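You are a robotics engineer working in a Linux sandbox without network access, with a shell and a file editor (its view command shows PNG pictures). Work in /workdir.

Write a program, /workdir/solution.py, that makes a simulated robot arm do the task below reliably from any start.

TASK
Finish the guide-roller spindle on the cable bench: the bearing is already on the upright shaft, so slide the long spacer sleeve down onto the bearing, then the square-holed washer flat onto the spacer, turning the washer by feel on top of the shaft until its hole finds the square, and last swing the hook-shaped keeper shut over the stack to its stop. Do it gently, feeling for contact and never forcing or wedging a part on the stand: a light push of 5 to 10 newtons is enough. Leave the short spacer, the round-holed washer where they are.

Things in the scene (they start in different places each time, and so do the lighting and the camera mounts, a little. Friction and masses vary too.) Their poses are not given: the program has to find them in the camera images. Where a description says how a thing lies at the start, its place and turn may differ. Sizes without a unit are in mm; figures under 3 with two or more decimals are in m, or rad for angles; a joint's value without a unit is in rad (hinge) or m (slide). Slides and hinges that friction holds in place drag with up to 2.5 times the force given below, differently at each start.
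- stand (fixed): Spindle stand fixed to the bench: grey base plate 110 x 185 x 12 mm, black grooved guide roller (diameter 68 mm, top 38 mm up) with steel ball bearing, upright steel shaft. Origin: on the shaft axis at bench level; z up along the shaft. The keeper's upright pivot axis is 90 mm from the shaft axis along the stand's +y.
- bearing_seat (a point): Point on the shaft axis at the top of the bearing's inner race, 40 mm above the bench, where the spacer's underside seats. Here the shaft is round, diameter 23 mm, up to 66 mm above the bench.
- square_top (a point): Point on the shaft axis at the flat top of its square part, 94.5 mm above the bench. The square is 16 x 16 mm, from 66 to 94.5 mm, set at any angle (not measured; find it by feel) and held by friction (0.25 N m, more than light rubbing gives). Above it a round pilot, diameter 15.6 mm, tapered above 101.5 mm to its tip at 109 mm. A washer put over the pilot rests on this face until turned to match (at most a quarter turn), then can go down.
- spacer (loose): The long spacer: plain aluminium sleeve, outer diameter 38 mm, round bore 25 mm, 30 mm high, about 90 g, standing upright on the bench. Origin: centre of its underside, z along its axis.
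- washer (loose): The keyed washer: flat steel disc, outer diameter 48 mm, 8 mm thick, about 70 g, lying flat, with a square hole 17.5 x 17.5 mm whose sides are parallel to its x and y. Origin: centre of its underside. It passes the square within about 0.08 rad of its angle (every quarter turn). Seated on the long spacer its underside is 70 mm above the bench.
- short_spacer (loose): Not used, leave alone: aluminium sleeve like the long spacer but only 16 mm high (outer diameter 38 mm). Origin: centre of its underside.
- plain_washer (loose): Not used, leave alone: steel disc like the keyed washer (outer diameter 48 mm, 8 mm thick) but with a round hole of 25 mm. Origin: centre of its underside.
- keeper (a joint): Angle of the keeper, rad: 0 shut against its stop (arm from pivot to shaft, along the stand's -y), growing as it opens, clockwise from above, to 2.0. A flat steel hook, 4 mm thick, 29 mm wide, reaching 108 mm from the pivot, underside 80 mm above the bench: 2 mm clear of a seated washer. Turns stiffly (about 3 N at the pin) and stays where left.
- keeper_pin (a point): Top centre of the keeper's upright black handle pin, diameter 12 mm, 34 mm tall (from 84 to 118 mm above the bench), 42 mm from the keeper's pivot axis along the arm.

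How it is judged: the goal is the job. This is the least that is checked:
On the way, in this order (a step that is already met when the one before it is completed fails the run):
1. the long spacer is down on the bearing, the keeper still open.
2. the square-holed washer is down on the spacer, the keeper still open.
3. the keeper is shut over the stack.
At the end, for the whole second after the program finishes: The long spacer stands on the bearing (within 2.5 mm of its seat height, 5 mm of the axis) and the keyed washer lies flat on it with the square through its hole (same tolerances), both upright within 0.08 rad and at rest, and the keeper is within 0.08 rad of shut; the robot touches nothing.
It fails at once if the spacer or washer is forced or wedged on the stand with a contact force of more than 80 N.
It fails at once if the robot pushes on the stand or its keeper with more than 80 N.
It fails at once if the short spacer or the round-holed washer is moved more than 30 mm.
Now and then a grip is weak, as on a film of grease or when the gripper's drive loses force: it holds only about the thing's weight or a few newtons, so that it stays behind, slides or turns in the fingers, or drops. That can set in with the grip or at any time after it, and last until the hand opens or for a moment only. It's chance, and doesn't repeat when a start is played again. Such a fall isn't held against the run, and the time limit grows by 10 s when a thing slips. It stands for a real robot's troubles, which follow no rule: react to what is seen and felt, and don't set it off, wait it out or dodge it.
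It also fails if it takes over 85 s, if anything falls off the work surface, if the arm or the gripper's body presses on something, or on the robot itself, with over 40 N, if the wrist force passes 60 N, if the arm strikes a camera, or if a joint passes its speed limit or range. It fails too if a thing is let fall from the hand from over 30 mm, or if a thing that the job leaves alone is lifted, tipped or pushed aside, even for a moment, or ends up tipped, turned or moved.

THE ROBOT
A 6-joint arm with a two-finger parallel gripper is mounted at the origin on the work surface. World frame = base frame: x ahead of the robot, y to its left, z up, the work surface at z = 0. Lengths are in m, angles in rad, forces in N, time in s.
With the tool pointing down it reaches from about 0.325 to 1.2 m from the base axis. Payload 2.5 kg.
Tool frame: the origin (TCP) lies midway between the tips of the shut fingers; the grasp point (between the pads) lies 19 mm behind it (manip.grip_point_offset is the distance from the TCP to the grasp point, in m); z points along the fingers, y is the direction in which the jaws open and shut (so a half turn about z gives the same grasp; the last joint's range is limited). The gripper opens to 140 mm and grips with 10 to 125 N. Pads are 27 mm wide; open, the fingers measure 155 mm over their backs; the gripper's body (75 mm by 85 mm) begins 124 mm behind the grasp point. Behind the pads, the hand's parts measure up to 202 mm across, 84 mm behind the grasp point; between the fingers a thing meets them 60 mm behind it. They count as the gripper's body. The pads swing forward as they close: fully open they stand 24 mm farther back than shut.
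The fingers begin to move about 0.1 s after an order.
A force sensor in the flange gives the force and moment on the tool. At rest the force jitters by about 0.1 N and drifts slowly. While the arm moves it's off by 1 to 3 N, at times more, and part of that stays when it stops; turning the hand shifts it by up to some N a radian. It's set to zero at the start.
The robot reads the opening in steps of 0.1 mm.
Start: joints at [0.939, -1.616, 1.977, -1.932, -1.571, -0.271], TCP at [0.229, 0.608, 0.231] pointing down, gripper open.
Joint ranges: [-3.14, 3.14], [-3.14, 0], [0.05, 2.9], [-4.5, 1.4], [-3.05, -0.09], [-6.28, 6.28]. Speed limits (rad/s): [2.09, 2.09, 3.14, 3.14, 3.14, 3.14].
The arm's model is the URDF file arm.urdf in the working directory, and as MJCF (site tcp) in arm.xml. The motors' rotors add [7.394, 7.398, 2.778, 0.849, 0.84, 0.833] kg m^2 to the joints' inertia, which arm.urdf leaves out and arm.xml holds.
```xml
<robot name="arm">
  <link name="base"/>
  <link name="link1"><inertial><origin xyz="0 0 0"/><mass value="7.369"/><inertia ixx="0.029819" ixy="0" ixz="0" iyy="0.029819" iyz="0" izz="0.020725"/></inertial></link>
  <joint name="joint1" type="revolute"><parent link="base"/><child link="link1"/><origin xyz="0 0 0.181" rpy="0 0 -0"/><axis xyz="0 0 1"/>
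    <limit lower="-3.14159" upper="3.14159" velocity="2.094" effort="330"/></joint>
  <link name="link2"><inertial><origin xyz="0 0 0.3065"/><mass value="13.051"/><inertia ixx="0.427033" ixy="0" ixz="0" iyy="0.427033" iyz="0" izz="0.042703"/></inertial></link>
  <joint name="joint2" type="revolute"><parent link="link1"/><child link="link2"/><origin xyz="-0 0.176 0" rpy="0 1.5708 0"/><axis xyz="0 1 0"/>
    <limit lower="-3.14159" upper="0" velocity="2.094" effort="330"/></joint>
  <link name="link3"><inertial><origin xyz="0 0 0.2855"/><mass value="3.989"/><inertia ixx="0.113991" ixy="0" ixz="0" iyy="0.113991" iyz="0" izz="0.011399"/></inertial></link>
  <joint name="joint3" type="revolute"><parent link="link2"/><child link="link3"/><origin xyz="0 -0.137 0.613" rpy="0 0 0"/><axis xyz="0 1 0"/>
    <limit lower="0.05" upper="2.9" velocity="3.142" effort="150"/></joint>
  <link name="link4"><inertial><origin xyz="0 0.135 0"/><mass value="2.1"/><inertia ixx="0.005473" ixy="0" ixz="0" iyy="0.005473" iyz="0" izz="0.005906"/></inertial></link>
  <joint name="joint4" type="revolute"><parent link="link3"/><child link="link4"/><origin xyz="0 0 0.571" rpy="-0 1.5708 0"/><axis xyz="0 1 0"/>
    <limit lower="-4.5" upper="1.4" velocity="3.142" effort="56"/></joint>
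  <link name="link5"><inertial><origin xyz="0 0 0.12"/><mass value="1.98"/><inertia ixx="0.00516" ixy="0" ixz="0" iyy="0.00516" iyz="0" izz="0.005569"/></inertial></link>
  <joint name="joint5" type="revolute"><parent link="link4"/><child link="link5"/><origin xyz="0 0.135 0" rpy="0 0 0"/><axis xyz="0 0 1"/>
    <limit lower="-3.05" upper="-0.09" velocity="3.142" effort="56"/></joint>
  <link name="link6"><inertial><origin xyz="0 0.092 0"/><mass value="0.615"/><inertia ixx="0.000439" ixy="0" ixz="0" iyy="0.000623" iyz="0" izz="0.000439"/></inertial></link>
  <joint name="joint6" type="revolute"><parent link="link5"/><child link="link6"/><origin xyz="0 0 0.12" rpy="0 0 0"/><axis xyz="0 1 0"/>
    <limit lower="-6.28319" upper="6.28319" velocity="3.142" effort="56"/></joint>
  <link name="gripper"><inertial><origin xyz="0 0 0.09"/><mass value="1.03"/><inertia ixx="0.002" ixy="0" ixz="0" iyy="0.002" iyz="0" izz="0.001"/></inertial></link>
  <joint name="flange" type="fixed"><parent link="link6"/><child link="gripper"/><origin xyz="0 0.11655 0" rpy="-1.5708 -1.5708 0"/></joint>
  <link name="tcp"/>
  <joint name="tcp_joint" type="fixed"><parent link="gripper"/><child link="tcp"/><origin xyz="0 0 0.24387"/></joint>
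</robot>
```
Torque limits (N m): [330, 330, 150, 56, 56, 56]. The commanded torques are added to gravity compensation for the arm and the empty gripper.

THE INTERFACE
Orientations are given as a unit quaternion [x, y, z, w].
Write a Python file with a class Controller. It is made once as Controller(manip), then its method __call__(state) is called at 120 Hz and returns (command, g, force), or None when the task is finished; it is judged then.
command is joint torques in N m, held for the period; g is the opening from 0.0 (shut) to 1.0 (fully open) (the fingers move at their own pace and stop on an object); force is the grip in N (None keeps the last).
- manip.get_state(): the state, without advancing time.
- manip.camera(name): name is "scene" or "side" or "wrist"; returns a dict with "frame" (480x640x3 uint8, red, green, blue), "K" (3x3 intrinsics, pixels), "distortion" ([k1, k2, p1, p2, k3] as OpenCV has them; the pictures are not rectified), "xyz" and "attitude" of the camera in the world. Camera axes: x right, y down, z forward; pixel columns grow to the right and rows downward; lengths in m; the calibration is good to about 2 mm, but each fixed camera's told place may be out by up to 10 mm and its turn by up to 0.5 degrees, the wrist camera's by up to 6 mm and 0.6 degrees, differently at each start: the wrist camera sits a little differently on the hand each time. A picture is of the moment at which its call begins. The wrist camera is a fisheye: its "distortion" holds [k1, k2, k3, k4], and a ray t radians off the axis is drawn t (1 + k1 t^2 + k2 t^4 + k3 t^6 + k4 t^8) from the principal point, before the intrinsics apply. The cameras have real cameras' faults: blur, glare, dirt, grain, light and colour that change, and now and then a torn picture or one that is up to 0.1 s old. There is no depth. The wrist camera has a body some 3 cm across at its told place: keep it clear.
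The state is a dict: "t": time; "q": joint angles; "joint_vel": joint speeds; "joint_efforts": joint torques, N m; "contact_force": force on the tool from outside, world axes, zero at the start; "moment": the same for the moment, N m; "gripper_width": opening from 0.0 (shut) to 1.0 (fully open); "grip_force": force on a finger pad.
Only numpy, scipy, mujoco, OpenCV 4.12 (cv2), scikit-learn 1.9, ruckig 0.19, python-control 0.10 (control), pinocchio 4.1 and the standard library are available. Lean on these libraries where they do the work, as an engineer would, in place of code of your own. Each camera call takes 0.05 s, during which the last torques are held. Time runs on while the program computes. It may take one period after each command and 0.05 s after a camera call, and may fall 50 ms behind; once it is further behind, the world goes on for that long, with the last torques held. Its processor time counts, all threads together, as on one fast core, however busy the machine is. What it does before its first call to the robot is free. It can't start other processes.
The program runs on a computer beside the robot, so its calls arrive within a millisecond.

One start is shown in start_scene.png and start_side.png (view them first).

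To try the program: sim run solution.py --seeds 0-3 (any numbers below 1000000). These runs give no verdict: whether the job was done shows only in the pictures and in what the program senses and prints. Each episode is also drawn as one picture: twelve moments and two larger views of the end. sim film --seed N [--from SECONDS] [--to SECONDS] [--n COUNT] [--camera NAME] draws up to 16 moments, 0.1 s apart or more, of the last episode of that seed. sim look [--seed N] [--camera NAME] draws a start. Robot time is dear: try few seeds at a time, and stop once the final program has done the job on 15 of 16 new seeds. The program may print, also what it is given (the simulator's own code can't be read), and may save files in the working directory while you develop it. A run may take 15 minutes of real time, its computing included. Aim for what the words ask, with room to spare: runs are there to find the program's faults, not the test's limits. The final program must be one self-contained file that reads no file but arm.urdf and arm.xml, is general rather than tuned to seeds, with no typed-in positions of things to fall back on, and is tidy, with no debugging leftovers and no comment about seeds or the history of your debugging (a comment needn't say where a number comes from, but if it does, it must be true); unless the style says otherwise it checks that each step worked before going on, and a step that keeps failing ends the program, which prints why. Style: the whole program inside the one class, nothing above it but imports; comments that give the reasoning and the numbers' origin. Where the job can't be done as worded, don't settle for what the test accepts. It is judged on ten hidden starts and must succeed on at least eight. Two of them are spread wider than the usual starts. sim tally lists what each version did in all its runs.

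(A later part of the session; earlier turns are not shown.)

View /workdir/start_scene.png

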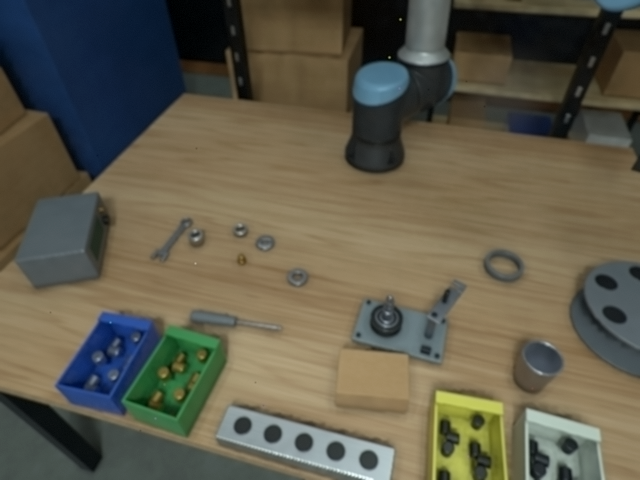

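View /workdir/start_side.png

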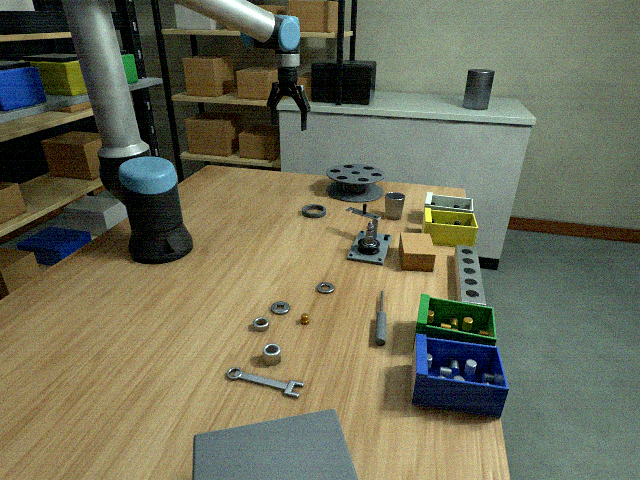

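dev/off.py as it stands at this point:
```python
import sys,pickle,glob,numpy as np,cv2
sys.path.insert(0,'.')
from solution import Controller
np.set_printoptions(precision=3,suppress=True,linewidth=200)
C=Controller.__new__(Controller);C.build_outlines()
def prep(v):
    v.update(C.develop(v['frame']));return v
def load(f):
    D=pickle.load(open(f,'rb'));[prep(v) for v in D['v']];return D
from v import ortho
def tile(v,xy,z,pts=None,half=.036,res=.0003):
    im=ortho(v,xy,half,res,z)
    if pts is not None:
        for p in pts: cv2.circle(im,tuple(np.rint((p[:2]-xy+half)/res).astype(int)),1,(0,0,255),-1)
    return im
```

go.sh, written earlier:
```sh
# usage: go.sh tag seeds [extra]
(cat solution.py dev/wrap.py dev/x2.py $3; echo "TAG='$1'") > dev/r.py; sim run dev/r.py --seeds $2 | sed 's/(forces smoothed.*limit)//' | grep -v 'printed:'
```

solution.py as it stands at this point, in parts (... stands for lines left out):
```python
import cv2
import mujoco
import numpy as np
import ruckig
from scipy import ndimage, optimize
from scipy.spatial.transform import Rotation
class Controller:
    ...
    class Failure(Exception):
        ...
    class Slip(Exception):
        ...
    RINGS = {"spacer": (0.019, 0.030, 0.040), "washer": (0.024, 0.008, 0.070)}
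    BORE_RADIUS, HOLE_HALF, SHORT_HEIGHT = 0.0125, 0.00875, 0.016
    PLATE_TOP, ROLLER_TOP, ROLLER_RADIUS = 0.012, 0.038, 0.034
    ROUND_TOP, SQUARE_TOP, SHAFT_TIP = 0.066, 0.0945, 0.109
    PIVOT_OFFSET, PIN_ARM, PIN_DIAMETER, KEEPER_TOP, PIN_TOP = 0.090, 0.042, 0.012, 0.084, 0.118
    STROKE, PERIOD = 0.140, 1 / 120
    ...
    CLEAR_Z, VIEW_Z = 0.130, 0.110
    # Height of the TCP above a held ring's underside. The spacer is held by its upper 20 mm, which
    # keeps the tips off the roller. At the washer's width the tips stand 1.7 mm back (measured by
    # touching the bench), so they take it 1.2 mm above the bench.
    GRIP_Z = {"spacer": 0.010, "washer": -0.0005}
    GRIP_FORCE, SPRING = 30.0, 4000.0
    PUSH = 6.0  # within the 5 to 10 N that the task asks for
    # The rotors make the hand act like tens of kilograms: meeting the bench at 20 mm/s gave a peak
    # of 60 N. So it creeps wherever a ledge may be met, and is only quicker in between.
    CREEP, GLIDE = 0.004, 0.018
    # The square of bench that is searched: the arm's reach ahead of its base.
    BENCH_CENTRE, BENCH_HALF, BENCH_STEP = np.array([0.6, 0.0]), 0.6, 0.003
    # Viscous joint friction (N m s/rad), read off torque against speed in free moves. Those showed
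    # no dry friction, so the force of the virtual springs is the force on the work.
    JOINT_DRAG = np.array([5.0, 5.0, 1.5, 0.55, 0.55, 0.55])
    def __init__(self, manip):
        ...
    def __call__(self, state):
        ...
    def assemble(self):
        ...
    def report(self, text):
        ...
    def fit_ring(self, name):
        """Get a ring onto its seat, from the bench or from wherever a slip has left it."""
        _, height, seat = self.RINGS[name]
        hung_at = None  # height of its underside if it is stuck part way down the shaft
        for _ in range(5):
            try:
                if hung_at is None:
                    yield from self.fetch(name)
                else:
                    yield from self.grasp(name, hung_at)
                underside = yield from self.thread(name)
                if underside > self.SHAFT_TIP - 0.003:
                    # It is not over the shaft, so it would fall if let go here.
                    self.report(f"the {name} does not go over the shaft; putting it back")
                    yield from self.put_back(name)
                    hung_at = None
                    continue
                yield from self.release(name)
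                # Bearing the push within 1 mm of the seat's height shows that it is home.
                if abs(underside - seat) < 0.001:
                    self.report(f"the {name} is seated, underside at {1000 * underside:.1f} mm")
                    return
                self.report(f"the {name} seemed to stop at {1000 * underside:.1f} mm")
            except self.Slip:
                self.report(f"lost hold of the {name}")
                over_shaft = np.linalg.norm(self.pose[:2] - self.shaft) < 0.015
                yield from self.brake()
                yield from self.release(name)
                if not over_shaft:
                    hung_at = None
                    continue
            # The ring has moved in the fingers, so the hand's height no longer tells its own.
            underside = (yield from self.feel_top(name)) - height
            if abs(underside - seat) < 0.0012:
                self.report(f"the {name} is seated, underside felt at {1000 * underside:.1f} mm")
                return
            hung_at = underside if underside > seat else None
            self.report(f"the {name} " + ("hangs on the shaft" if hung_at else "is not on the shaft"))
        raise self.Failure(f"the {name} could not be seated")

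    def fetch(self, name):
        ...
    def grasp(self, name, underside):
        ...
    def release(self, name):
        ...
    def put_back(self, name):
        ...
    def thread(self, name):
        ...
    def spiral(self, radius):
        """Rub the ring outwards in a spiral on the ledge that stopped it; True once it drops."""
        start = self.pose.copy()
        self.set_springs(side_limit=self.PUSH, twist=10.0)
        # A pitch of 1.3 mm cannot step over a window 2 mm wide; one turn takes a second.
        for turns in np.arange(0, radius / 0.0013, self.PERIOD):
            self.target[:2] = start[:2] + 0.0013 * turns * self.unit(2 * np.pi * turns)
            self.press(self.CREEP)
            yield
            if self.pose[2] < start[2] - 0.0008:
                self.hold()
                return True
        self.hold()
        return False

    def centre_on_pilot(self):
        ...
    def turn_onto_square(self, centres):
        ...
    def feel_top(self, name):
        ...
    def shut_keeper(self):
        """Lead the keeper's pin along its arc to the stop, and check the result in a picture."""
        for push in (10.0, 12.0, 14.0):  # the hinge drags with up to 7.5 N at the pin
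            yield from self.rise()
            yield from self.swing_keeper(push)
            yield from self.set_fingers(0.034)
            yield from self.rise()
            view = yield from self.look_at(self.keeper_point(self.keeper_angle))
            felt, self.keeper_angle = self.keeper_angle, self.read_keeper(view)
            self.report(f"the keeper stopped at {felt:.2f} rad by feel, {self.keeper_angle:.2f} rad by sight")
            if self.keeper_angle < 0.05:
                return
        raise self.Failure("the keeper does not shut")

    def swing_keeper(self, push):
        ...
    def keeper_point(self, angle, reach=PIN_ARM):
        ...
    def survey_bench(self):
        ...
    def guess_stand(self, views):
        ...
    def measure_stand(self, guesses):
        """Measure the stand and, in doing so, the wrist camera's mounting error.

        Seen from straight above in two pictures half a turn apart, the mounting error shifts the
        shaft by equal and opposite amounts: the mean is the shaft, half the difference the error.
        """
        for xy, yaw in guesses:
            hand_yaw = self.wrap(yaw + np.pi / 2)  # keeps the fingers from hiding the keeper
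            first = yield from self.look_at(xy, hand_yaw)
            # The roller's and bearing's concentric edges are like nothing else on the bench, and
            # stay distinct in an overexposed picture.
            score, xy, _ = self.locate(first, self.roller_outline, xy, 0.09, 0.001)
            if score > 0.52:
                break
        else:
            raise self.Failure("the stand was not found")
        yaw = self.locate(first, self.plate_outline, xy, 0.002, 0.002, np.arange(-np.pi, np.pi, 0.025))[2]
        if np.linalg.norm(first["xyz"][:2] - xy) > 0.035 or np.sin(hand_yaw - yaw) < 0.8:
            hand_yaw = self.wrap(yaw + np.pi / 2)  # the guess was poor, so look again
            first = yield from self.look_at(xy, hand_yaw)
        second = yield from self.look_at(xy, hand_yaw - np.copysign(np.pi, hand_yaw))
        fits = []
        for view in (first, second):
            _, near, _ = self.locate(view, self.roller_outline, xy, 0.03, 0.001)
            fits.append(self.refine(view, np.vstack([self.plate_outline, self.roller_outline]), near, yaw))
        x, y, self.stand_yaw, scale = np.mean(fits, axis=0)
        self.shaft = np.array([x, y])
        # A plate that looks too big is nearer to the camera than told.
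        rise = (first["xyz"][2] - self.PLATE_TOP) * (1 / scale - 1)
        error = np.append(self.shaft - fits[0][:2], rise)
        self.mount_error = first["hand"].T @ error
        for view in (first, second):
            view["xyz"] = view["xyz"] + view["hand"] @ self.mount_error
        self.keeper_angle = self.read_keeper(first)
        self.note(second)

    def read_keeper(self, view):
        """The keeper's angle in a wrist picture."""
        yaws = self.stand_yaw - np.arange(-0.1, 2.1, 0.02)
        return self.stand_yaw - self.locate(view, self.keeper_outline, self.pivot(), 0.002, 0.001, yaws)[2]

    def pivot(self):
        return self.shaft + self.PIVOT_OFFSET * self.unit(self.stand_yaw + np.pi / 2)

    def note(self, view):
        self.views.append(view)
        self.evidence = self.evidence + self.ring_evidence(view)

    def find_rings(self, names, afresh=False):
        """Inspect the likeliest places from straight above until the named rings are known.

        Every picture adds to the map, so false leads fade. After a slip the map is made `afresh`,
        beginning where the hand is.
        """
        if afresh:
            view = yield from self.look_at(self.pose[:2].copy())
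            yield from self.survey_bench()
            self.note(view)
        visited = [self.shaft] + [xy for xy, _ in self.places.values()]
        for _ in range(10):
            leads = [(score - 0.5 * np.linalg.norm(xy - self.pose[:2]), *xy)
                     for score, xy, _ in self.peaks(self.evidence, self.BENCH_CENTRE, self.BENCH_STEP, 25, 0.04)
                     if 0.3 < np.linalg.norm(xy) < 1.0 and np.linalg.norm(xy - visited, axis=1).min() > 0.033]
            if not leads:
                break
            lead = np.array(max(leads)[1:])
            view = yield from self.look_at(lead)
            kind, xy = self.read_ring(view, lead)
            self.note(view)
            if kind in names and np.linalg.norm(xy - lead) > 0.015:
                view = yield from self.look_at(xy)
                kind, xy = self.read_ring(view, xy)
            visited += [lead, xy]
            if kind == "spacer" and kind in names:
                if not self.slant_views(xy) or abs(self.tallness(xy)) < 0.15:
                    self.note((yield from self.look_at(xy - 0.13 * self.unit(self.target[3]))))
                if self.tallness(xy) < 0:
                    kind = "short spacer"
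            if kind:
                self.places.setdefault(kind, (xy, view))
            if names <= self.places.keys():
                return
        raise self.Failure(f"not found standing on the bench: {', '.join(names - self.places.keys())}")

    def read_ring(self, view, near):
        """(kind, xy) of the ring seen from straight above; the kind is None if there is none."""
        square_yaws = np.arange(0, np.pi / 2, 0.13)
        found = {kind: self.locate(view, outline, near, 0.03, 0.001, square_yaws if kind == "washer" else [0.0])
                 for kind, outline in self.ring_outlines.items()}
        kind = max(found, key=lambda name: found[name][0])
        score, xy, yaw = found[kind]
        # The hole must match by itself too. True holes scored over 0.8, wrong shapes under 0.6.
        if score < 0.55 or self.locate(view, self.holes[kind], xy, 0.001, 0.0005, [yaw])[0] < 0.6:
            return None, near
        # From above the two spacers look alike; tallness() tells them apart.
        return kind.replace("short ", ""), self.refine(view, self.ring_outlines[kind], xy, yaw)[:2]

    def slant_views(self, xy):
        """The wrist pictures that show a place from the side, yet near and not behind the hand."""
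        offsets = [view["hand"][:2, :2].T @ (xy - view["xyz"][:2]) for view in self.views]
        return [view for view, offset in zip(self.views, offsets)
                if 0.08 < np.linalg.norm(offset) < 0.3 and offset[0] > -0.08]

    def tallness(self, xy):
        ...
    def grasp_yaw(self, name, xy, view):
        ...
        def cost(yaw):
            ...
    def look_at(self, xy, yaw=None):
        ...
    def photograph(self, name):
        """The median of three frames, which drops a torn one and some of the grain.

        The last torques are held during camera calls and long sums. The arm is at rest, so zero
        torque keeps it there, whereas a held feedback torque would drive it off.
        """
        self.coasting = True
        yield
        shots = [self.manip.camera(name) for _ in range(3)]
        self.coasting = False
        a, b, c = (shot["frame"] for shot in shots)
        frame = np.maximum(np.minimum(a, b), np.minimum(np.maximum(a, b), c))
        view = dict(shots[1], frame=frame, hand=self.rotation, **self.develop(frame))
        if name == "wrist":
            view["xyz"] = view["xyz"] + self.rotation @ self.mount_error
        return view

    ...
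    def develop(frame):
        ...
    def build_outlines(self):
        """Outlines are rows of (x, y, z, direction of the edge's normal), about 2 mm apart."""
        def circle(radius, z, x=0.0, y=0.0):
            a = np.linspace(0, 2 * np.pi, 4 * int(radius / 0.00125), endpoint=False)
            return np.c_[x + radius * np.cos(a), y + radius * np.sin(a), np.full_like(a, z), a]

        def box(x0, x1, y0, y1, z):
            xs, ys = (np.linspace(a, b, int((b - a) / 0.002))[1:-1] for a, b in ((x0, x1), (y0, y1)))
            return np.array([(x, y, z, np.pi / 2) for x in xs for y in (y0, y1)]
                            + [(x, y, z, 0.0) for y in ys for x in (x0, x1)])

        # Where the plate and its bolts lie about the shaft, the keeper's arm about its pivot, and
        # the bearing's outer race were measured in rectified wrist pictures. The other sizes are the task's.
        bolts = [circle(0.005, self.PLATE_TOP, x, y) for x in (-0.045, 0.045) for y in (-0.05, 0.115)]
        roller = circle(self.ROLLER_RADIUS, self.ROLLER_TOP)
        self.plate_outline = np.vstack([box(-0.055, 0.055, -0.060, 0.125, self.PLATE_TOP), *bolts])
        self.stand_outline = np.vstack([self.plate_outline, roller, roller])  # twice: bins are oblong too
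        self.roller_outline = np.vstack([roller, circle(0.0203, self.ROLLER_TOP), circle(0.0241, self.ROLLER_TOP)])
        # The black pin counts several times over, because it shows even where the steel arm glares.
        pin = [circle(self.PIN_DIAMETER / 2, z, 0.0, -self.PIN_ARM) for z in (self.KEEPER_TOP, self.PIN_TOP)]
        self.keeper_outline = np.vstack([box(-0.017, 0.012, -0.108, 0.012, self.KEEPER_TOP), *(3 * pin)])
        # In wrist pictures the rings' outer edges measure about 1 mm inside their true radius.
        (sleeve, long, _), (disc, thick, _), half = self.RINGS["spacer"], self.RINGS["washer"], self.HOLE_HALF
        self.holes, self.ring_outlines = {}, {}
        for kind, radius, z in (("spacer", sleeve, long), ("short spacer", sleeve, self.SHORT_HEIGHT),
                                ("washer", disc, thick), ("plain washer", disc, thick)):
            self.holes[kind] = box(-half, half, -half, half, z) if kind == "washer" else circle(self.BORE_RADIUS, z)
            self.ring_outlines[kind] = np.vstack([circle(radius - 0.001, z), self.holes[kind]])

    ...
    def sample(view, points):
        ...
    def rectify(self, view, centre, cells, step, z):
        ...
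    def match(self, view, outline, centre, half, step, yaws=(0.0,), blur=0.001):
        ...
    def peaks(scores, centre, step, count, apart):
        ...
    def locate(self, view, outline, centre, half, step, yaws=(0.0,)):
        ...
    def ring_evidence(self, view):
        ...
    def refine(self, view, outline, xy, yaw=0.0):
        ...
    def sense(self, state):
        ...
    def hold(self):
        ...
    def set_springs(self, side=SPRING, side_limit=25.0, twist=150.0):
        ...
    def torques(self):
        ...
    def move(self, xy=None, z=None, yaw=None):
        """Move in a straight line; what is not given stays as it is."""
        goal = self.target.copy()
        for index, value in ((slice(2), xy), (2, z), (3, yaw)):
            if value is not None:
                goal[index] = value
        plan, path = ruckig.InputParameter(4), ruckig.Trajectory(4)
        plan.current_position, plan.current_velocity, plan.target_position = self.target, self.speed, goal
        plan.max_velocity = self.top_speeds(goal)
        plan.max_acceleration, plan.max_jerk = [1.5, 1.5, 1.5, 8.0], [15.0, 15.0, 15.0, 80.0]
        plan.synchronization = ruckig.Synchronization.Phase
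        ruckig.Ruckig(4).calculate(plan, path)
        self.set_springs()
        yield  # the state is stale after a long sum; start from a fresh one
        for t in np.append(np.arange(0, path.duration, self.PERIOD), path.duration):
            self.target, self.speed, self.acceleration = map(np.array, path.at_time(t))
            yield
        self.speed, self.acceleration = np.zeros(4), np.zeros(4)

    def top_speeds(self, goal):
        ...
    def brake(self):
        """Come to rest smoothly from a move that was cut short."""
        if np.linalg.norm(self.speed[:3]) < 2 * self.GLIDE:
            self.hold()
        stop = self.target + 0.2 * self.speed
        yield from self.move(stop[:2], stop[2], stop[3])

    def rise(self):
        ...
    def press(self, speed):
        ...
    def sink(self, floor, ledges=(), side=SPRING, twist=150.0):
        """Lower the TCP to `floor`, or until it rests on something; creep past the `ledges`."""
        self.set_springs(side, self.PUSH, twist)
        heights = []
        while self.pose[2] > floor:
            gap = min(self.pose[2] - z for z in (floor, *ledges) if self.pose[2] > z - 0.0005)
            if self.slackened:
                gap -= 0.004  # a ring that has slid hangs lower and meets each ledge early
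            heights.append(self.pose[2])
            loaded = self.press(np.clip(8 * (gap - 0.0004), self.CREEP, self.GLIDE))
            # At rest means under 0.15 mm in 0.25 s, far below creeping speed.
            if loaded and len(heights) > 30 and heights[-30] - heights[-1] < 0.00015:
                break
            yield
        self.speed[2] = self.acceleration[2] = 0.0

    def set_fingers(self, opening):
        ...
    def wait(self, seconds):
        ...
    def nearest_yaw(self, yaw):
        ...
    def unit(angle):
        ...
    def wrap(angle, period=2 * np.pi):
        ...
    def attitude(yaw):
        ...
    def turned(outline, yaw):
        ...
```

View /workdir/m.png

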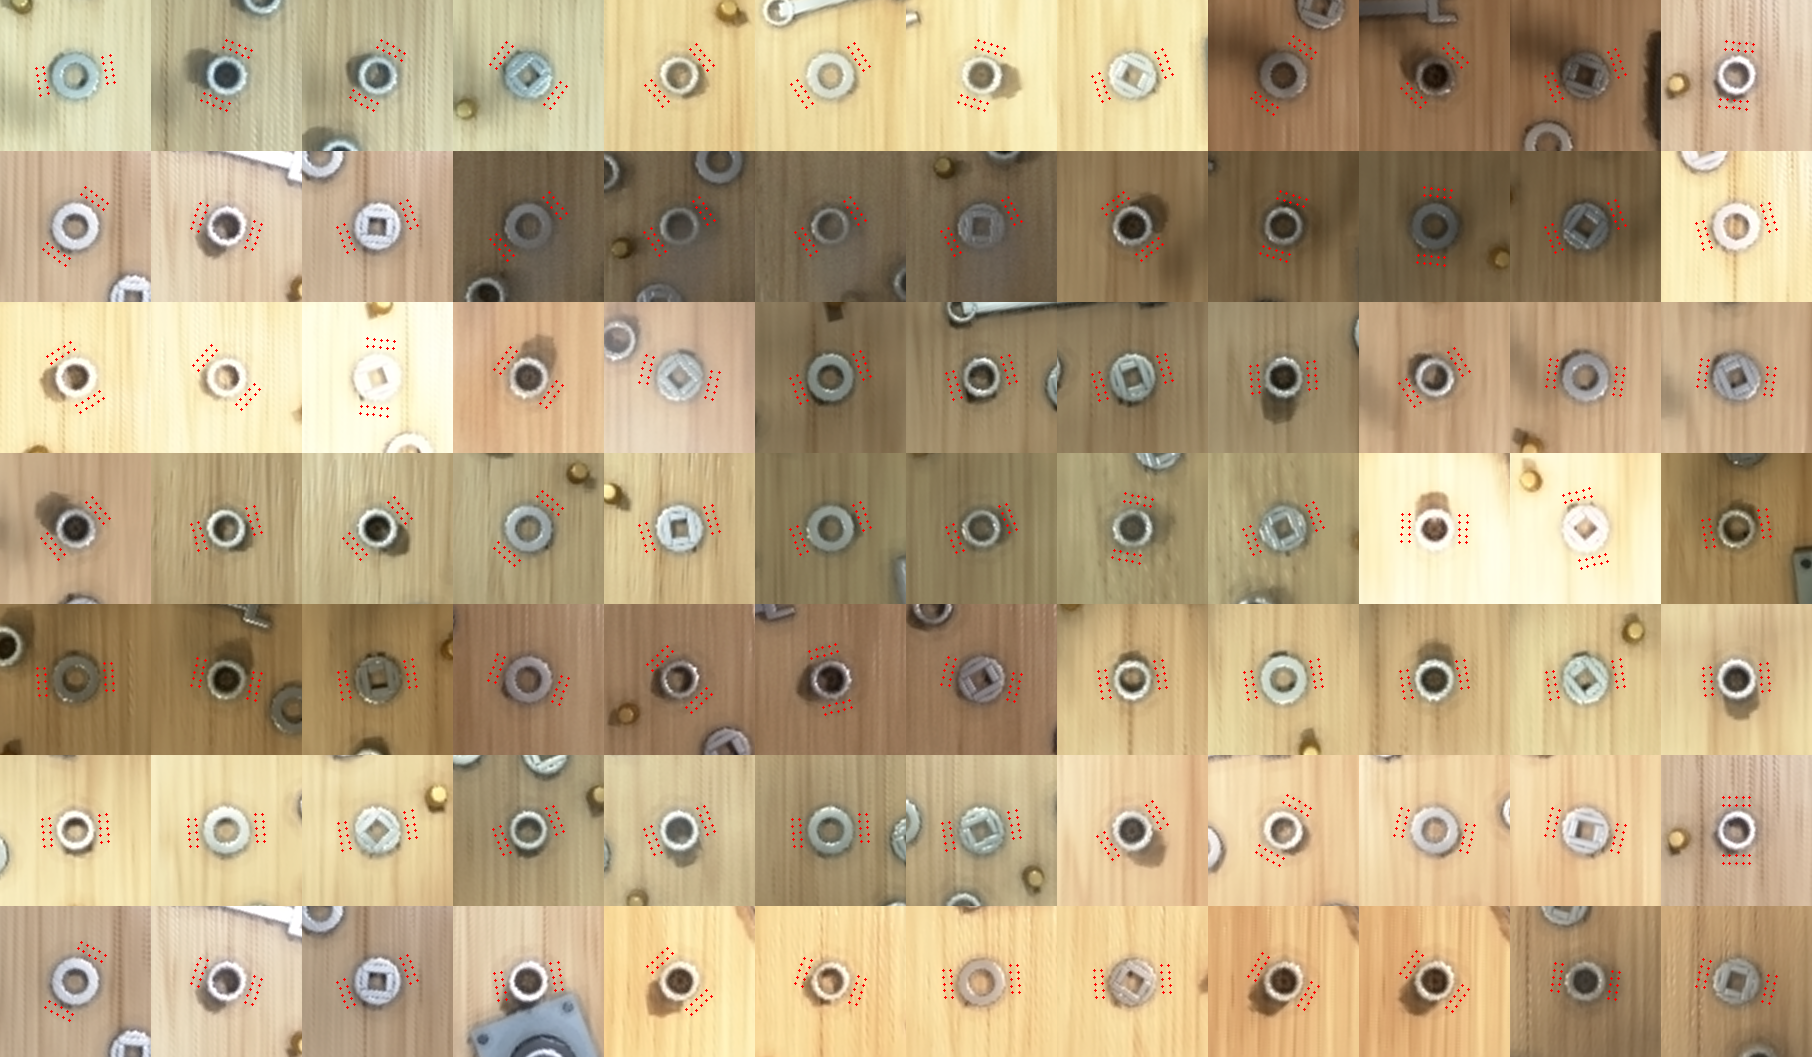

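```bash
cd /workdir; cat dev/edlib.py - > dev/ed9.py <<'E'
between('                # Bearing the push within 1 mm','            except self.Slip:','')
rep("# The ring has moved in the fingers, so the hand's height no longer tells its own.","# The ring may have slid in the fingers, so the hand's height does not prove its own.")
rep('''        error = np.append(self.shaft - fits[0][:2], rise)
        self.mount_error = first["hand"].T @ error
''','''        shift = np.linalg.solve((first["hand"] - second["hand"])[:2, :2], fits[1][:2] - fits[0][:2])
        self.mount_error = np.append(shift, -rise)
        self.shaft = fits[0][:2] + first["hand"][:2, :2] @ shift
''')
rep('''        x, y, self.stand_yaw, scale = np.mean(fits, axis=0)
        self.shaft = np.array([x, y])
''','''        self.stand_yaw, scale = np.mean(fits, axis=0)[2:]
''')
between('    def find_rings','            leads = [','''    def find_rings(self, names, afresh=False):
        """Find the named rings on the bench. After a slip the map is made `afresh`."""
        if afresh:
            view = yield from self.look_at(self.pose[:2].copy())
            yield from self.survey_bench()
            self.note(view)
        if (yield from self.inspect_leads(names, None)):
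            return
        # Glare or dirt on the lens may have spoilt a reading: go round again with the hand turned.
        self.places = {name: place for name, place in self.places.items() if name in self.RINGS}
        if not (yield from self.inspect_leads(names, self.nearest_yaw(self.target[3] + 1.2))):
            raise self.Failure(f"not found standing on the bench: {', '.join(names - self.places.keys())}")

    def inspect_leads(self, names, yaw):
        """Look at the likeliest places from straight above; True once the named rings are known.

        Every picture adds to the map, so false leads fade. Seven looks allow for three of them.
        """
        visited = [self.shaft] + [xy for xy, _ in self.places.values()]
        for _ in range(7):
''')
rep('self.look_at(lead)','self.look_at(lead, yaw)')
between('            if kind == "spacer" and kind in names:','            if kind:\n','''            if kind == "spacer" and not (kind in names and (yield from self.is_long(xy))):
                kind = "short spacer"
''')
between('''                return
        raise self.Failure(f"not found standing on the bench: {', '.join(names - self.places.keys())}")

    def read_ring''','    def read_ring','''                return True
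        return False

''')
rep('tallness() tells','is_long() tells')
rep('''    def slant_views''','''    def is_long(self, xy):
        """Whether the spacer at xy is the long one; takes one more picture if that is in doubt."""
        if not self.slant_views(xy) or abs(self.tallness(xy)) < 0.15:  # clear cases give 0.2 to 0.5
            # From behind or beside it, whichever is farthest from the arm's base.
            spots = xy + 0.13 * self.unit(self.target[3] + np.pi * np.array([0.5, 1.0, 1.5]))
            self.note((yield from self.look_at(max(spots, key=np.linalg.norm))))
        return self.tallness(xy) > 0

    def slant_views''')
rep('under 0.15 mm in 0.25 s, far below creeping speed','under 0.4 mm in 0.25 s, less than half of creeping speed');rep('< 0.00015','< 0.0004')
rep('''        stop = self.target + 0.2 * self.speed
        yield from self.move(stop[:2], stop[2], stop[3])''','''        stop = self.target + 0.2 * self.speed
        lowest = min(self.target[2], 0.035)  # the fingertips stay above a ring standing on the bench
        yield from self.move(stop[:2], max(stop[2], lowest), stop[3])''')
rep('/ speeds)\n','/ speeds) + 1e-6\n')
rep('(10.0, 12.0, 14.0)','(9.0, 10.0, 12.0)')
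rep('frame=frame, ','')
rep('''    def note(self, view):
''','''    def note(self, view):
        """Keep a wrist picture and add what it shows to the map of likely ring places."""
''')
rep('''        # the bearing's outer race were measured in rectified wrist pictures. The other sizes are the task's.''','''        # the bearing's outer race were measured in rectified wrist pictures. The rest is the task's.''')
rep('''            # stay distinct in an overexposed picture.''','''            # stay distinct in an overexposed picture. They scored over 0.7, clutter about 0.4.''')
rep('''like tens of kilograms: meeting the bench at 20 mm/s gave a peak
    # of 60 N.''','''like tens of kilograms: meeting the bench at 20 mm/s peaks at up
    # to 60 N.''')
open('solution.py','w').write(s)
E
python dev/ed9.py
cat > dev/x5.py <<'E'
    def thread(s,n):
        if not hasattr(s,'_'+n):
            setattr(s,'_'+n,1);yield from s.move(s.shaft+[.002,-.0015])
        return (yield from _Base.thread(s,n))
E
bash dev/go.sh f 27-28 dev/x5.py | cut -c1-180
cat > dev/fz.py <<'E'
from off import *
r=np.random.default_rng(0);bad=0;C.target=np.array([.5,0,.1,0.])
for i in range(30000):
    C.target=np.array([.5,0,.1,0.])+r.normal(0,.05,4);C.speed=r.uniform(-.4,.4,4)*(r.random(4)<.5)*(r.random()<.2)
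    g=C.target+r.normal(0,.05,4)*10.**r.choice([0,0,-2,-4,-8,-15,-30],4)
    try: next(C.move(g[:2],g[2],g[3]))
    except Exception as e: bad+=1;l=(g-C.target,C.speed,str(e)[:80]);print(l) if bad<6 else 0
print(bad)
E
python dev/fz.py
```

```text
seed 27: ran (61.58 s, 3.94 s of it while the program computed)
  peaks : {'wrist_N': 10.21, 'joint_speed': 0.61}
      found t 15.5 7 {'plain washer': ([0.593, -0.266], ''), 'spacer': ([0.42, -0.246], 0.35), 'short spacer': ([0.47, -0.322], -0.31), 'washer': ([0.606, -0.077], '')}
      spiral t 28.6 z 0.0759 True [ 0.9924 -0.2716]
     32.8 s: the spacer is seated, underside felt at 39.7 mm
      probe t 43.5 [-0.0236  0.0125] yaw -2.74 span [2.1316 2.2313]
      turned 0.59 z 0.0913
     49.6 s: the washer is seated, underside felt at 69.7 mm
     59.5 s: the keeper stopped at -0.02 rad by feel, 0.00 rad by sight
     59.5 s: the spindle is finished
    id 116970 shaft [0.6199 0.0899] -0.14272426273106573 mount [-0.0005 -0.0048 -0.0054] keeper 2.7755575615628914e-17
seed 28: ran (56.63 s, 3.82 s of it while the program computed)
  peaks : {'wrist_N': 10.83, 'joint_speed': 0.61}
      found t 12.5 5 {'plain washer': ([0.462, -0.1], ''), 'short spacer': ([0.455, -0.286], -0.36), 'washer': ([0.565, -0.341], ''), 'spacer': ([0.678, -0.033], 0.67)}
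     27.8 s: the spacer is seated, underside felt at 39.7 mm
      probe t 39.9 [0.0881 0.0104] yaw -0.54 span [2.1742 2.2682]
      turned 0.33 z 0.0913
     45.3 s: the washer is seated, underside felt at 69.7 mm
     54.5 s: the keeper stopped at -0.01 rad by feel, -0.02 rad by sight
     54.5 s: the spindle is finished
    id 114683 shaft [0.5049 0.1018] -0.38159342556150067 mount [-0.0038  0.0019 -0.0052] keeper -0.020000000000000018
seed 27 drawn, picture: /workdir/pics/film_53_27.png
seed 28 drawn, picture: /workdir/pics/film_53_28.png
2 run
0
```

```bash
cd /workdir; sim run solution.py --seeds 100-107 | sed 's/(forces smoothed.*limit)//' | grep -v printed:
```

```text
seed 100: ran (51.97 s, 4.03 s of it while the program computed)
  peaks : {'wrist_N': 9.73, 'joint_speed': 0.68}
     27.5 s: the spacer is seated, underside felt at 39.7 mm
     40.5 s: the washer is seated, underside felt at 69.7 mm
     49.9 s: the keeper stopped at -0.02 rad by feel, -0.02 rad by sight
     49.9 s: the spindle is finished
seed 101: ran (52.02 s, 3.95 s of it while the program computed)
  peaks : {'wrist_N': 10.3, 'joint_speed': 0.65}
     27.6 s: the spacer is seated, underside felt at 39.7 mm
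     39.7 s: the washer is seated, underside felt at 69.7 mm
     49.9 s: the keeper stopped at -0.04 rad by feel, 0.02 rad by sight
     49.9 s: the spindle is finished
seed 102: ran (59.66 s, 4.03 s of it while the program computed)
  peaks : {'wrist_N': 10.04, 'joint_speed': 0.61}
     28.4 s: the spacer is seated, underside felt at 39.7 mm
     48.4 s: the washer is seated, underside felt at 69.7 mm
     57.5 s: the keeper stopped at -0.01 rad by feel, 0.00 rad by sight
     57.5 s: the spindle is finished
seed 103: ran (54.76 s, 3.76 s of it while the program computed)
  peaks : {'wrist_N': 10.2, 'joint_speed': 0.64}
     27.3 s: the spacer is seated, underside felt at 39.7 mm
     43.9 s: the washer is seated, underside felt at 69.7 mm
     52.8 s: the keeper stopped at -0.02 rad by feel, -0.02 rad by sight
     52.8 s: the spindle is finished
seed 104: ran (56.73 s, 3.7 s of it while the program computed)
  peaks : {'wrist_N': 9.72, 'joint_speed': 0.62}
     28.6 s: the spacer is seated, underside felt at 39.7 mm
     44.5 s: the washer is seated, underside felt at 69.7 mm
     54.6 s: the keeper stopped at -0.03 rad by feel, 0.00 rad by sight
     54.6 s: the spindle is finished
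seed 105: stopped at 8.97 s: the program stopped with an error, or used up its computing time (8.97 s, 2.86 s of it while the program computed)
  peaks : {'wrist_N': 3.07, 'joint_speed': 0.59}
    Traceback (most recent call last):
      File "/workdir/solution.py", line 81, in __call__
        next(self.job)
        ~~~~^^^^^^^^^^
      File "/workdir/solution.py", line 94, in assemble
        yield from self.find_rings({"spacer", "washer"})
      File "/workdir/solution.py", line 425, in find_rings
        if (yield from self.inspect_leads(names, None)):
            ^^^^^^^^^^^^^^^^^^^^^^^^^^^^^^^^^^^^^^^^^^
      File "/workdir/solution.py", line 445, in inspect_leads
        view = yield from self.look_at(lead, yaw)
               ^^^^^^^^^^^^^^^^^^^^^^^^^^^^^^^^^^
      File "/workdir/solution.py", line 527, in look_at
        yield from self.move(hand, self.VIEW_Z, yaw + turn)
      File "/workdir/solution.py", line 737, in move
        ruckig.Ruckig(4).calculate(plan, path)
        ~~~~~~~~~~~~~~~~~~~~~~~~~~^^^^^^^^^^^^
    ruckig.RuckigError: 
    [ruckig] error in step 1, dof: 0 input: 
    inp.synchronization = Synchronization.Phase
    inp.current_position = [0.5508930151095964, -0.01436172669471073, 0.11, -1.612388980384687]
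    inp.current_velocity = [0, 0, 0, 0]
    inp.current_acceleration = [0, 0, 0, 0]
    inp.target_position = [0.5208930151095964, -0.2063617266947107, 0.11, -1.612388980384687]
    inp.target_velocity = [0, 0, 0, 0]
    inp.target_acceleration = [0, 0, 0, 0]
    inp.max_velocity = [0.4, 0.4, 0.4, 1.7]
    inp.max_acceleration = [1.5, 1.5, 1.5, 8]
    inp.max_jerk = [15, 15, 15, 80]
    inp.max_position = [inf, inf, inf, inf]
    inp.min_position = [-inf, -inf, -inf, -inf]
seed 106: ran (54.41 s, 3.86 s of it while the program computed)
  peaks : {'wrist_N': 9.83, 'joint_speed': 0.6}
     27.1 s: the spacer is seated, underside felt at 39.7 mm
     43.3 s: the washer is seated, underside felt at 69.7 mm
     52.4 s: the keeper stopped at -0.03 rad by feel, 0.00 rad by sight
     52.4 s: the spindle is finished
seed 107: ran (58.87 s, 4.13 s of it while the program computed)
  peaks : {'wrist_N': 10.42, 'joint_speed': 0.69}
     29.2 s: the spacer is seated, underside felt at 39.7 mm
     47.7 s: the washer is seated, underside felt at 69.7 mm
     56.9 s: the keeper stopped at -0.04 rad by feel, 0.00 rad by sight
     56.9 s: the spindle is finished
seed 100 drawn, picture: /workdir/pics/film_61_100.png
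seed 101 drawn, picture: /workdir/pics/film_61_101.png
seed 102 drawn, picture: /workdir/pics/film_61_102.png
seed 103 drawn, picture: /workdir/pics/film_61_103.png
seed 104 drawn, picture: /workdir/pics/film_61_104.png
seed 105 drawn, picture: /workdir/pics/film_61_105.png
seed 106 drawn, picture: /workdir/pics/film_61_106.png
seed 107 drawn, picture: /workdir/pics/film_61_107.png
8 run
```

```bash
cd /workdir; cat > dev/fz2.py <<'E'
from off import *
r=np.random.default_rng(0);bad=0;C.speed=np.zeros(4)
for i in range(200000):
    C.target=np.array([.6,0,.1,0.])+r.normal(0,.04,4)
    g=C.target+r.integers(-70,71,4)*[.003,.003,.001,.025]*(r.random(4)<.7)+r.integers(-2,3,4)*1e-16
    if i==0:C.target=np.array([0.5508930151095964,-0.01436172669471073,0.11,-1.612388980384687]);g=np.array([0.5208930151095964,-0.2063617266947107,0.11,-1.612388980384687])
    try: next(C.move(g[:2],g[2],g[3]))
    except Exception as e: bad+=1
print('errors',bad)
E
python dev/fz2.py; cat dev/edlib.py - > dev/ed10.py <<'E'
rep('''        plan.max_acceleration, plan.max_jerk = [1.5, 1.5, 1.5, 8.0], [15.0, 15.0, 15.0, 80.0]
''','''        # Acceleration builds up in about 0.1 s. Ruckig can fail on a distance exactly at the border
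        # between two of its profiles; an unround jerk keeps those borders off round distances.
        plan.max_acceleration = [1.5, 1.5, 1.5, 8.0]
        plan.max_jerk = np.pi ** 2 * np.array(plan.max_acceleration)
''')
open('solution.py','w').write(s)
E
python dev/ed10.py; python dev/fz2.py; python dev/fz.py;  sim run solution.py --seeds 200-207 | sed 's/(forces smoothed.*limit)//' | grep -v -e printed: -e finished
```

```text
errors 391
errors 0
0
seed 200: ran (53.91 s, 4.13 s of it while the program computed)
  peaks : {'wrist_N': 10.5, 'joint_speed': 0.69}
     28.6 s: the spacer is seated, underside felt at 39.7 mm
     41.3 s: the washer is seated, underside felt at 69.7 mm
     51.8 s: the keeper stopped at -0.04 rad by feel, 0.02 rad by sight
seed 201: ran (57.08 s, 4.3 s of it while the program computed)
  peaks : {'wrist_N': 10.09, 'joint_speed': 0.6}
     27.4 s: the spacer is seated, underside felt at 39.7 mm
     45.1 s: the washer is seated, underside felt at 69.7 mm
     55.0 s: the keeper stopped at -0.02 rad by feel, 0.00 rad by sight
seed 202: ran (59.69 s, 4.24 s of it while the program computed)
  peaks : {'wrist_N': 10.07, 'joint_speed': 0.59}
     29.3 s: the spacer is seated, underside felt at 39.7 mm
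     48.3 s: the washer is seated, underside felt at 69.7 mm
     57.7 s: the keeper stopped at -0.03 rad by feel, 0.00 rad by sight
seed 203: ran (59.33 s, 4.21 s of it while the program computed)
  peaks : {'wrist_N': 9.79, 'joint_speed': 0.61}
     28.1 s: the spacer is seated, underside felt at 39.7 mm
     46.6 s: the washer is seated, underside felt at 69.7 mm
     57.2 s: the keeper stopped at -0.03 rad by feel, 0.00 rad by sight
seed 204: ran (50.04 s, 3.81 s of it while the program computed)
  peaks : {'wrist_N': 9.87, 'joint_speed': 0.6}
     26.3 s: the spacer is seated, underside felt at 39.7 mm
     38.8 s: the washer is seated, underside felt at 69.7 mm
     47.9 s: the keeper stopped at -0.03 rad by feel, 0.00 rad by sight
seed 205: ran (50.68 s, 3.41 s of it while the program computed)
  peaks : {'wrist_N': 10.73, 'joint_speed': 0.65}
     26.1 s: the spacer is seated, underside felt at 39.7 mm
     39.1 s: the washer is seated, underside felt at 69.7 mm
     48.6 s: the keeper stopped at -0.01 rad by feel, 0.00 rad by sight
seed 206: ran (59.03 s, 3.98 s of it while the program computed)
  peaks : {'wrist_N': 10.52, 'joint_speed': 0.67}
     28.2 s: the spacer is seated, underside felt at 39.7 mm
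     47.0 s: the washer is seated, underside felt at 69.7 mm
     57.0 s: the keeper stopped at -0.04 rad by feel, 0.00 rad by sight
seed 207: ran (59.39 s, 4.03 s of it while the program computed)
  peaks : {'wrist_N': 10.72, 'joint_speed': 0.69}
     31.7 s: the spacer is seated, underside felt at 39.7 mm
     47.7 s: the washer is seated, underside felt at 69.7 mm
     57.3 s: the keeper stopped at -0.01 rad by feel, 0.00 rad by sight
seed 200 drawn, picture: /workdir/pics/film_69_200.png
seed 201 drawn, picture: /workdir/pics/film_69_201.png
seed 202 drawn, picture: /workdir/pics/film_69_202.png
seed 203 drawn, picture: /workdir/pics/film_69_203.png
seed 204 drawn, picture: /workdir/pics/film_69_204.png
seed 205 drawn, picture: /workdir/pics/film_69_205.png
seed 206 drawn, picture: /workdir/pics/film_69_206.png
seed 207 drawn, picture: /workdir/pics/film_69_207.png
8 run
```

```bash
cd /workdir; sim run solution.py --seeds 208-215 | sed 's/(forces smoothed.*limit)//' | grep -v -e printed: -e finished; sim tally solution.py; python -c "
import cv2,glob,numpy as np
A=[];B=[]
for s in range(200,216):
    im=cv2.imread(glob.glob(f'pics/film_*_{s}.png')[0])
    a=cv2.resize(im[810:930,240:360],(240,240),interpolation=cv2.INTER_CUBIC);cv2.putText(a,str(s),(4,18),0,.6,(0,0,255),2)
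    b=np.vstack([cv2.resize(im[y+85:y+155,x+50:x+190],(240,120),interpolation=cv2.INTER_CUBIC) for x,y in((0,0),(900,450))])
    A.append(np.hstack([a,b]))
cv2.imwrite('m.png',np.vstack([np.hstack(A[i:i+4]) for i in range(0,16,4)]))"
```

View /workdir/m.png

```text
seed 208: ran (62.65 s, 4.0 s of it while the program computed)
  peaks : {'wrist_N': 10.23, 'joint_speed': 0.59}
     30.7 s: the spacer is seated, underside felt at 39.7 mm
     50.1 s: the washer is seated, underside felt at 69.7 mm
     60.6 s: the keeper stopped at -0.03 rad by feel, -0.02 rad by sight
seed 209: ran (56.89 s, 3.83 s of it while the program computed)
  peaks : {'wrist_N': 10.86, 'joint_speed': 0.7}
     27.4 s: the spacer is seated, underside felt at 39.7 mm
     44.5 s: the washer is seated, underside felt at 69.7 mm
     54.8 s: the keeper stopped at -0.02 rad by feel, 0.00 rad by sight
seed 210: ran (60.66 s, 3.84 s of it while the program computed)
  peaks : {'wrist_N': 10.25, 'joint_speed': 0.64}
     29.7 s: the spacer is seated, underside felt at 39.7 mm
     48.9 s: the washer is seated, underside felt at 69.7 mm
     58.6 s: the keeper stopped at -0.02 rad by feel, 0.00 rad by sight
seed 211: ran (57.21 s, 4.01 s of it while the program computed)
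  peaks : {'wrist_N': 10.31, 'joint_speed': 0.68}
     27.5 s: the spacer is seated, underside felt at 39.7 mm
     45.4 s: the washer is seated, underside felt at 69.7 mm
     55.1 s: the keeper stopped at -0.02 rad by feel, 0.00 rad by sight
seed 212: ran (56.66 s, 3.76 s of it while the program computed)
  peaks : {'wrist_N': 10.54, 'joint_speed': 0.62}
     26.6 s: the spacer is seated, underside felt at 39.7 mm
     44.6 s: the washer is seated, underside felt at 69.7 mm
     54.6 s: the keeper stopped at -0.03 rad by feel, 0.02 rad by sight
seed 213: ran (59.31 s, 3.63 s of it while the program computed)
  peaks : {'wrist_N': 10.72, 'joint_speed': 0.65}
     28.5 s: the spacer is seated, underside felt at 39.7 mm
     46.7 s: the washer is seated, underside felt at 69.7 mm
     57.3 s: the keeper stopped at -0.01 rad by feel, 0.00 rad by sight
seed 214: ran (72.37 s, 5.06 s of it while the program computed)
  peaks : {'wrist_N': 10.3, 'joint_speed': 0.61}
     43.0 s: the spacer is seated, underside felt at 39.7 mm
     60.1 s: the washer is seated, underside felt at 69.7 mm
     70.3 s: the keeper stopped at -0.02 rad by feel, 0.00 rad by sight
seed 215: ran (58.51 s, 4.38 s of it while the program computed)
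  peaks : {'wrist_N': 10.0, 'joint_speed': 0.61}
     32.0 s: the spacer is seated, underside felt at 39.7 mm
     47.6 s: the washer is seated, underside felt at 69.7 mm
     56.4 s: the keeper stopped at -0.02 rad by feel, 0.00 rad by sight
seed 208 drawn, picture: /workdir/pics/film_77_208.png
seed 209 drawn, picture: /workdir/pics/film_77_209.png
seed 210 drawn, picture: /workdir/pics/film_77_210.png
seed 211 drawn, picture: /workdir/pics/film_77_211.png
seed 212 drawn, picture: /workdir/pics/film_77_212.png
seed 213 drawn, picture: /workdir/pics/film_77_213.png
seed 214 drawn, picture: /workdir/pics/film_77_214.png
seed 215 drawn, picture: /workdir/pics/film_77_215.png
8 run
versions 1-5: 19 runs
version 6, dev/r.py: 4 runs, on seeds 5-8; peak wrist force 3 N, highest fall 0 mm, largest shift of a thing to be left alone 0 mm
version 7, dev/r.py: 2 runs, on seeds 6-7; peak wrist force 7 N, highest fall 0 mm, largest shift of a thing to be left alone 0 mm
version 8, dev/r.py: 1 runs, on seeds 6; peak wrist force 12 N, highest fall 0 mm, largest shift of a thing to be left alone 0 mm
version 9, dev/r.py: 3 runs, on seeds 6-8; peak wrist force 14 N, highest fall 0 mm, largest shift of a thing to be left alone 0 mm
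version 10, dev/r.py: 16 runs, on seeds 9-24; peak wrist force 18 N, highest fall 0 mm, largest shift of a thing to be left alone 0 mm
version 11, dev/r.py: 1 runs, on seeds 24; peak wrist force 3 N, highest fall 0 mm, largest shift of a thing to be left alone 0 mm
version 12, dev/r.py: 1 runs, on seeds 24; peak wrist force 11 N, highest fall 0 mm, largest shift of a thing to be left alone 0 mm
version 13, dev/r.py: 2 runs, on seeds 25-26; peak wrist force 11 N, highest fall 15 mm, largest shift of a thing to be left alone 0 mm
version 14, dev/r.py: 2 runs, on seeds 14-15; peak wrist force 11 N, highest fall 105 mm, largest shift of a thing to be left alone 0 mm
version 15, dev/r.py: 2 runs, on seeds 27-28; peak wrist force 11 N, highest fall 0 mm, largest shift of a thing to be left alone 0 mm
version 16, solution.py: 8 runs, on seeds 100-107; peak wrist force 10 N, highest fall 0 mm, largest shift of a thing to be left alone 0 mm
version 17, solution.py as it stands: 16 runs, on seeds 200-215; peak wrist force 11 N, highest fall 9 mm, largest shift of a thing to be left alone 0 mm
```

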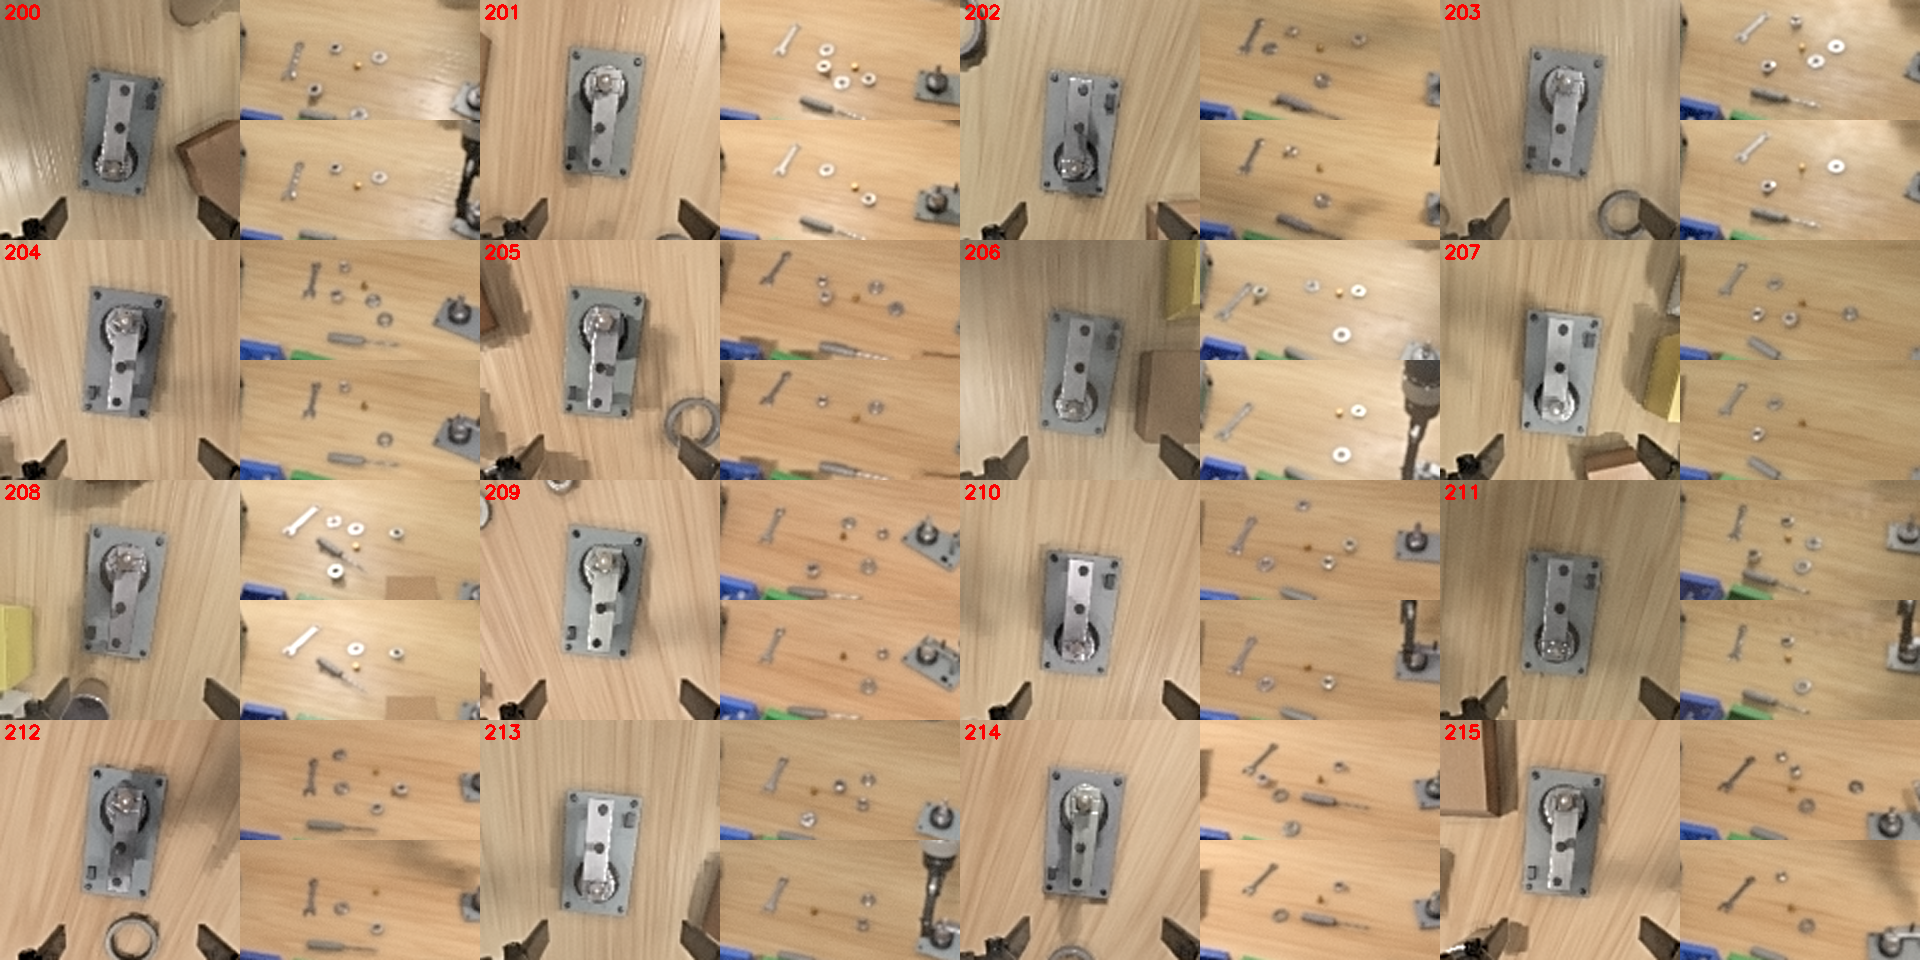

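```bash
cd /workdir; sim film --seed 214 --from 7 --to 34 --n 16 --camera scene; cp $(ls -t pics/part_*214.png | head -1) m.png; grep -n -i -E "seed|debug|pickle|open\(" solution.py
```

View /workdir/m.png

```text
picture: /workdir/pics/part_2_214.png
```

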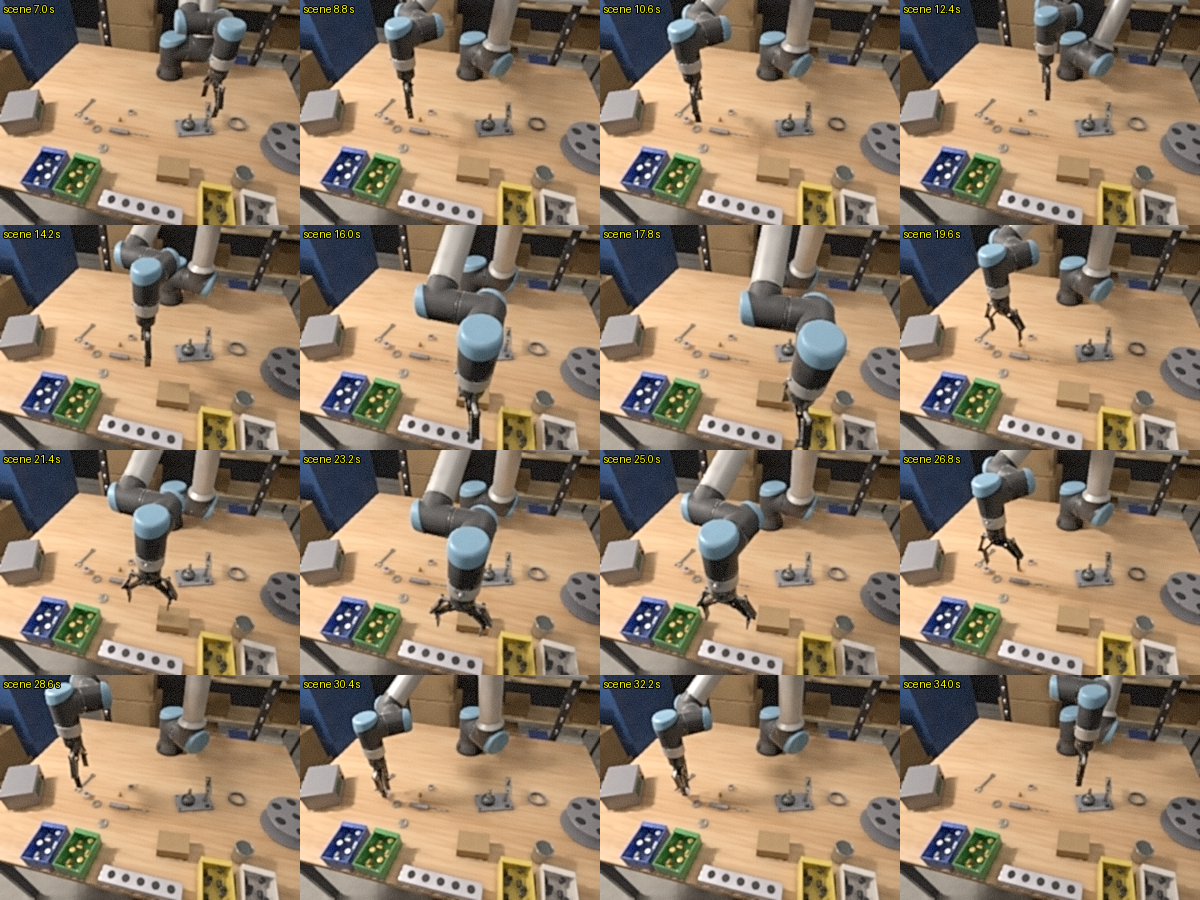

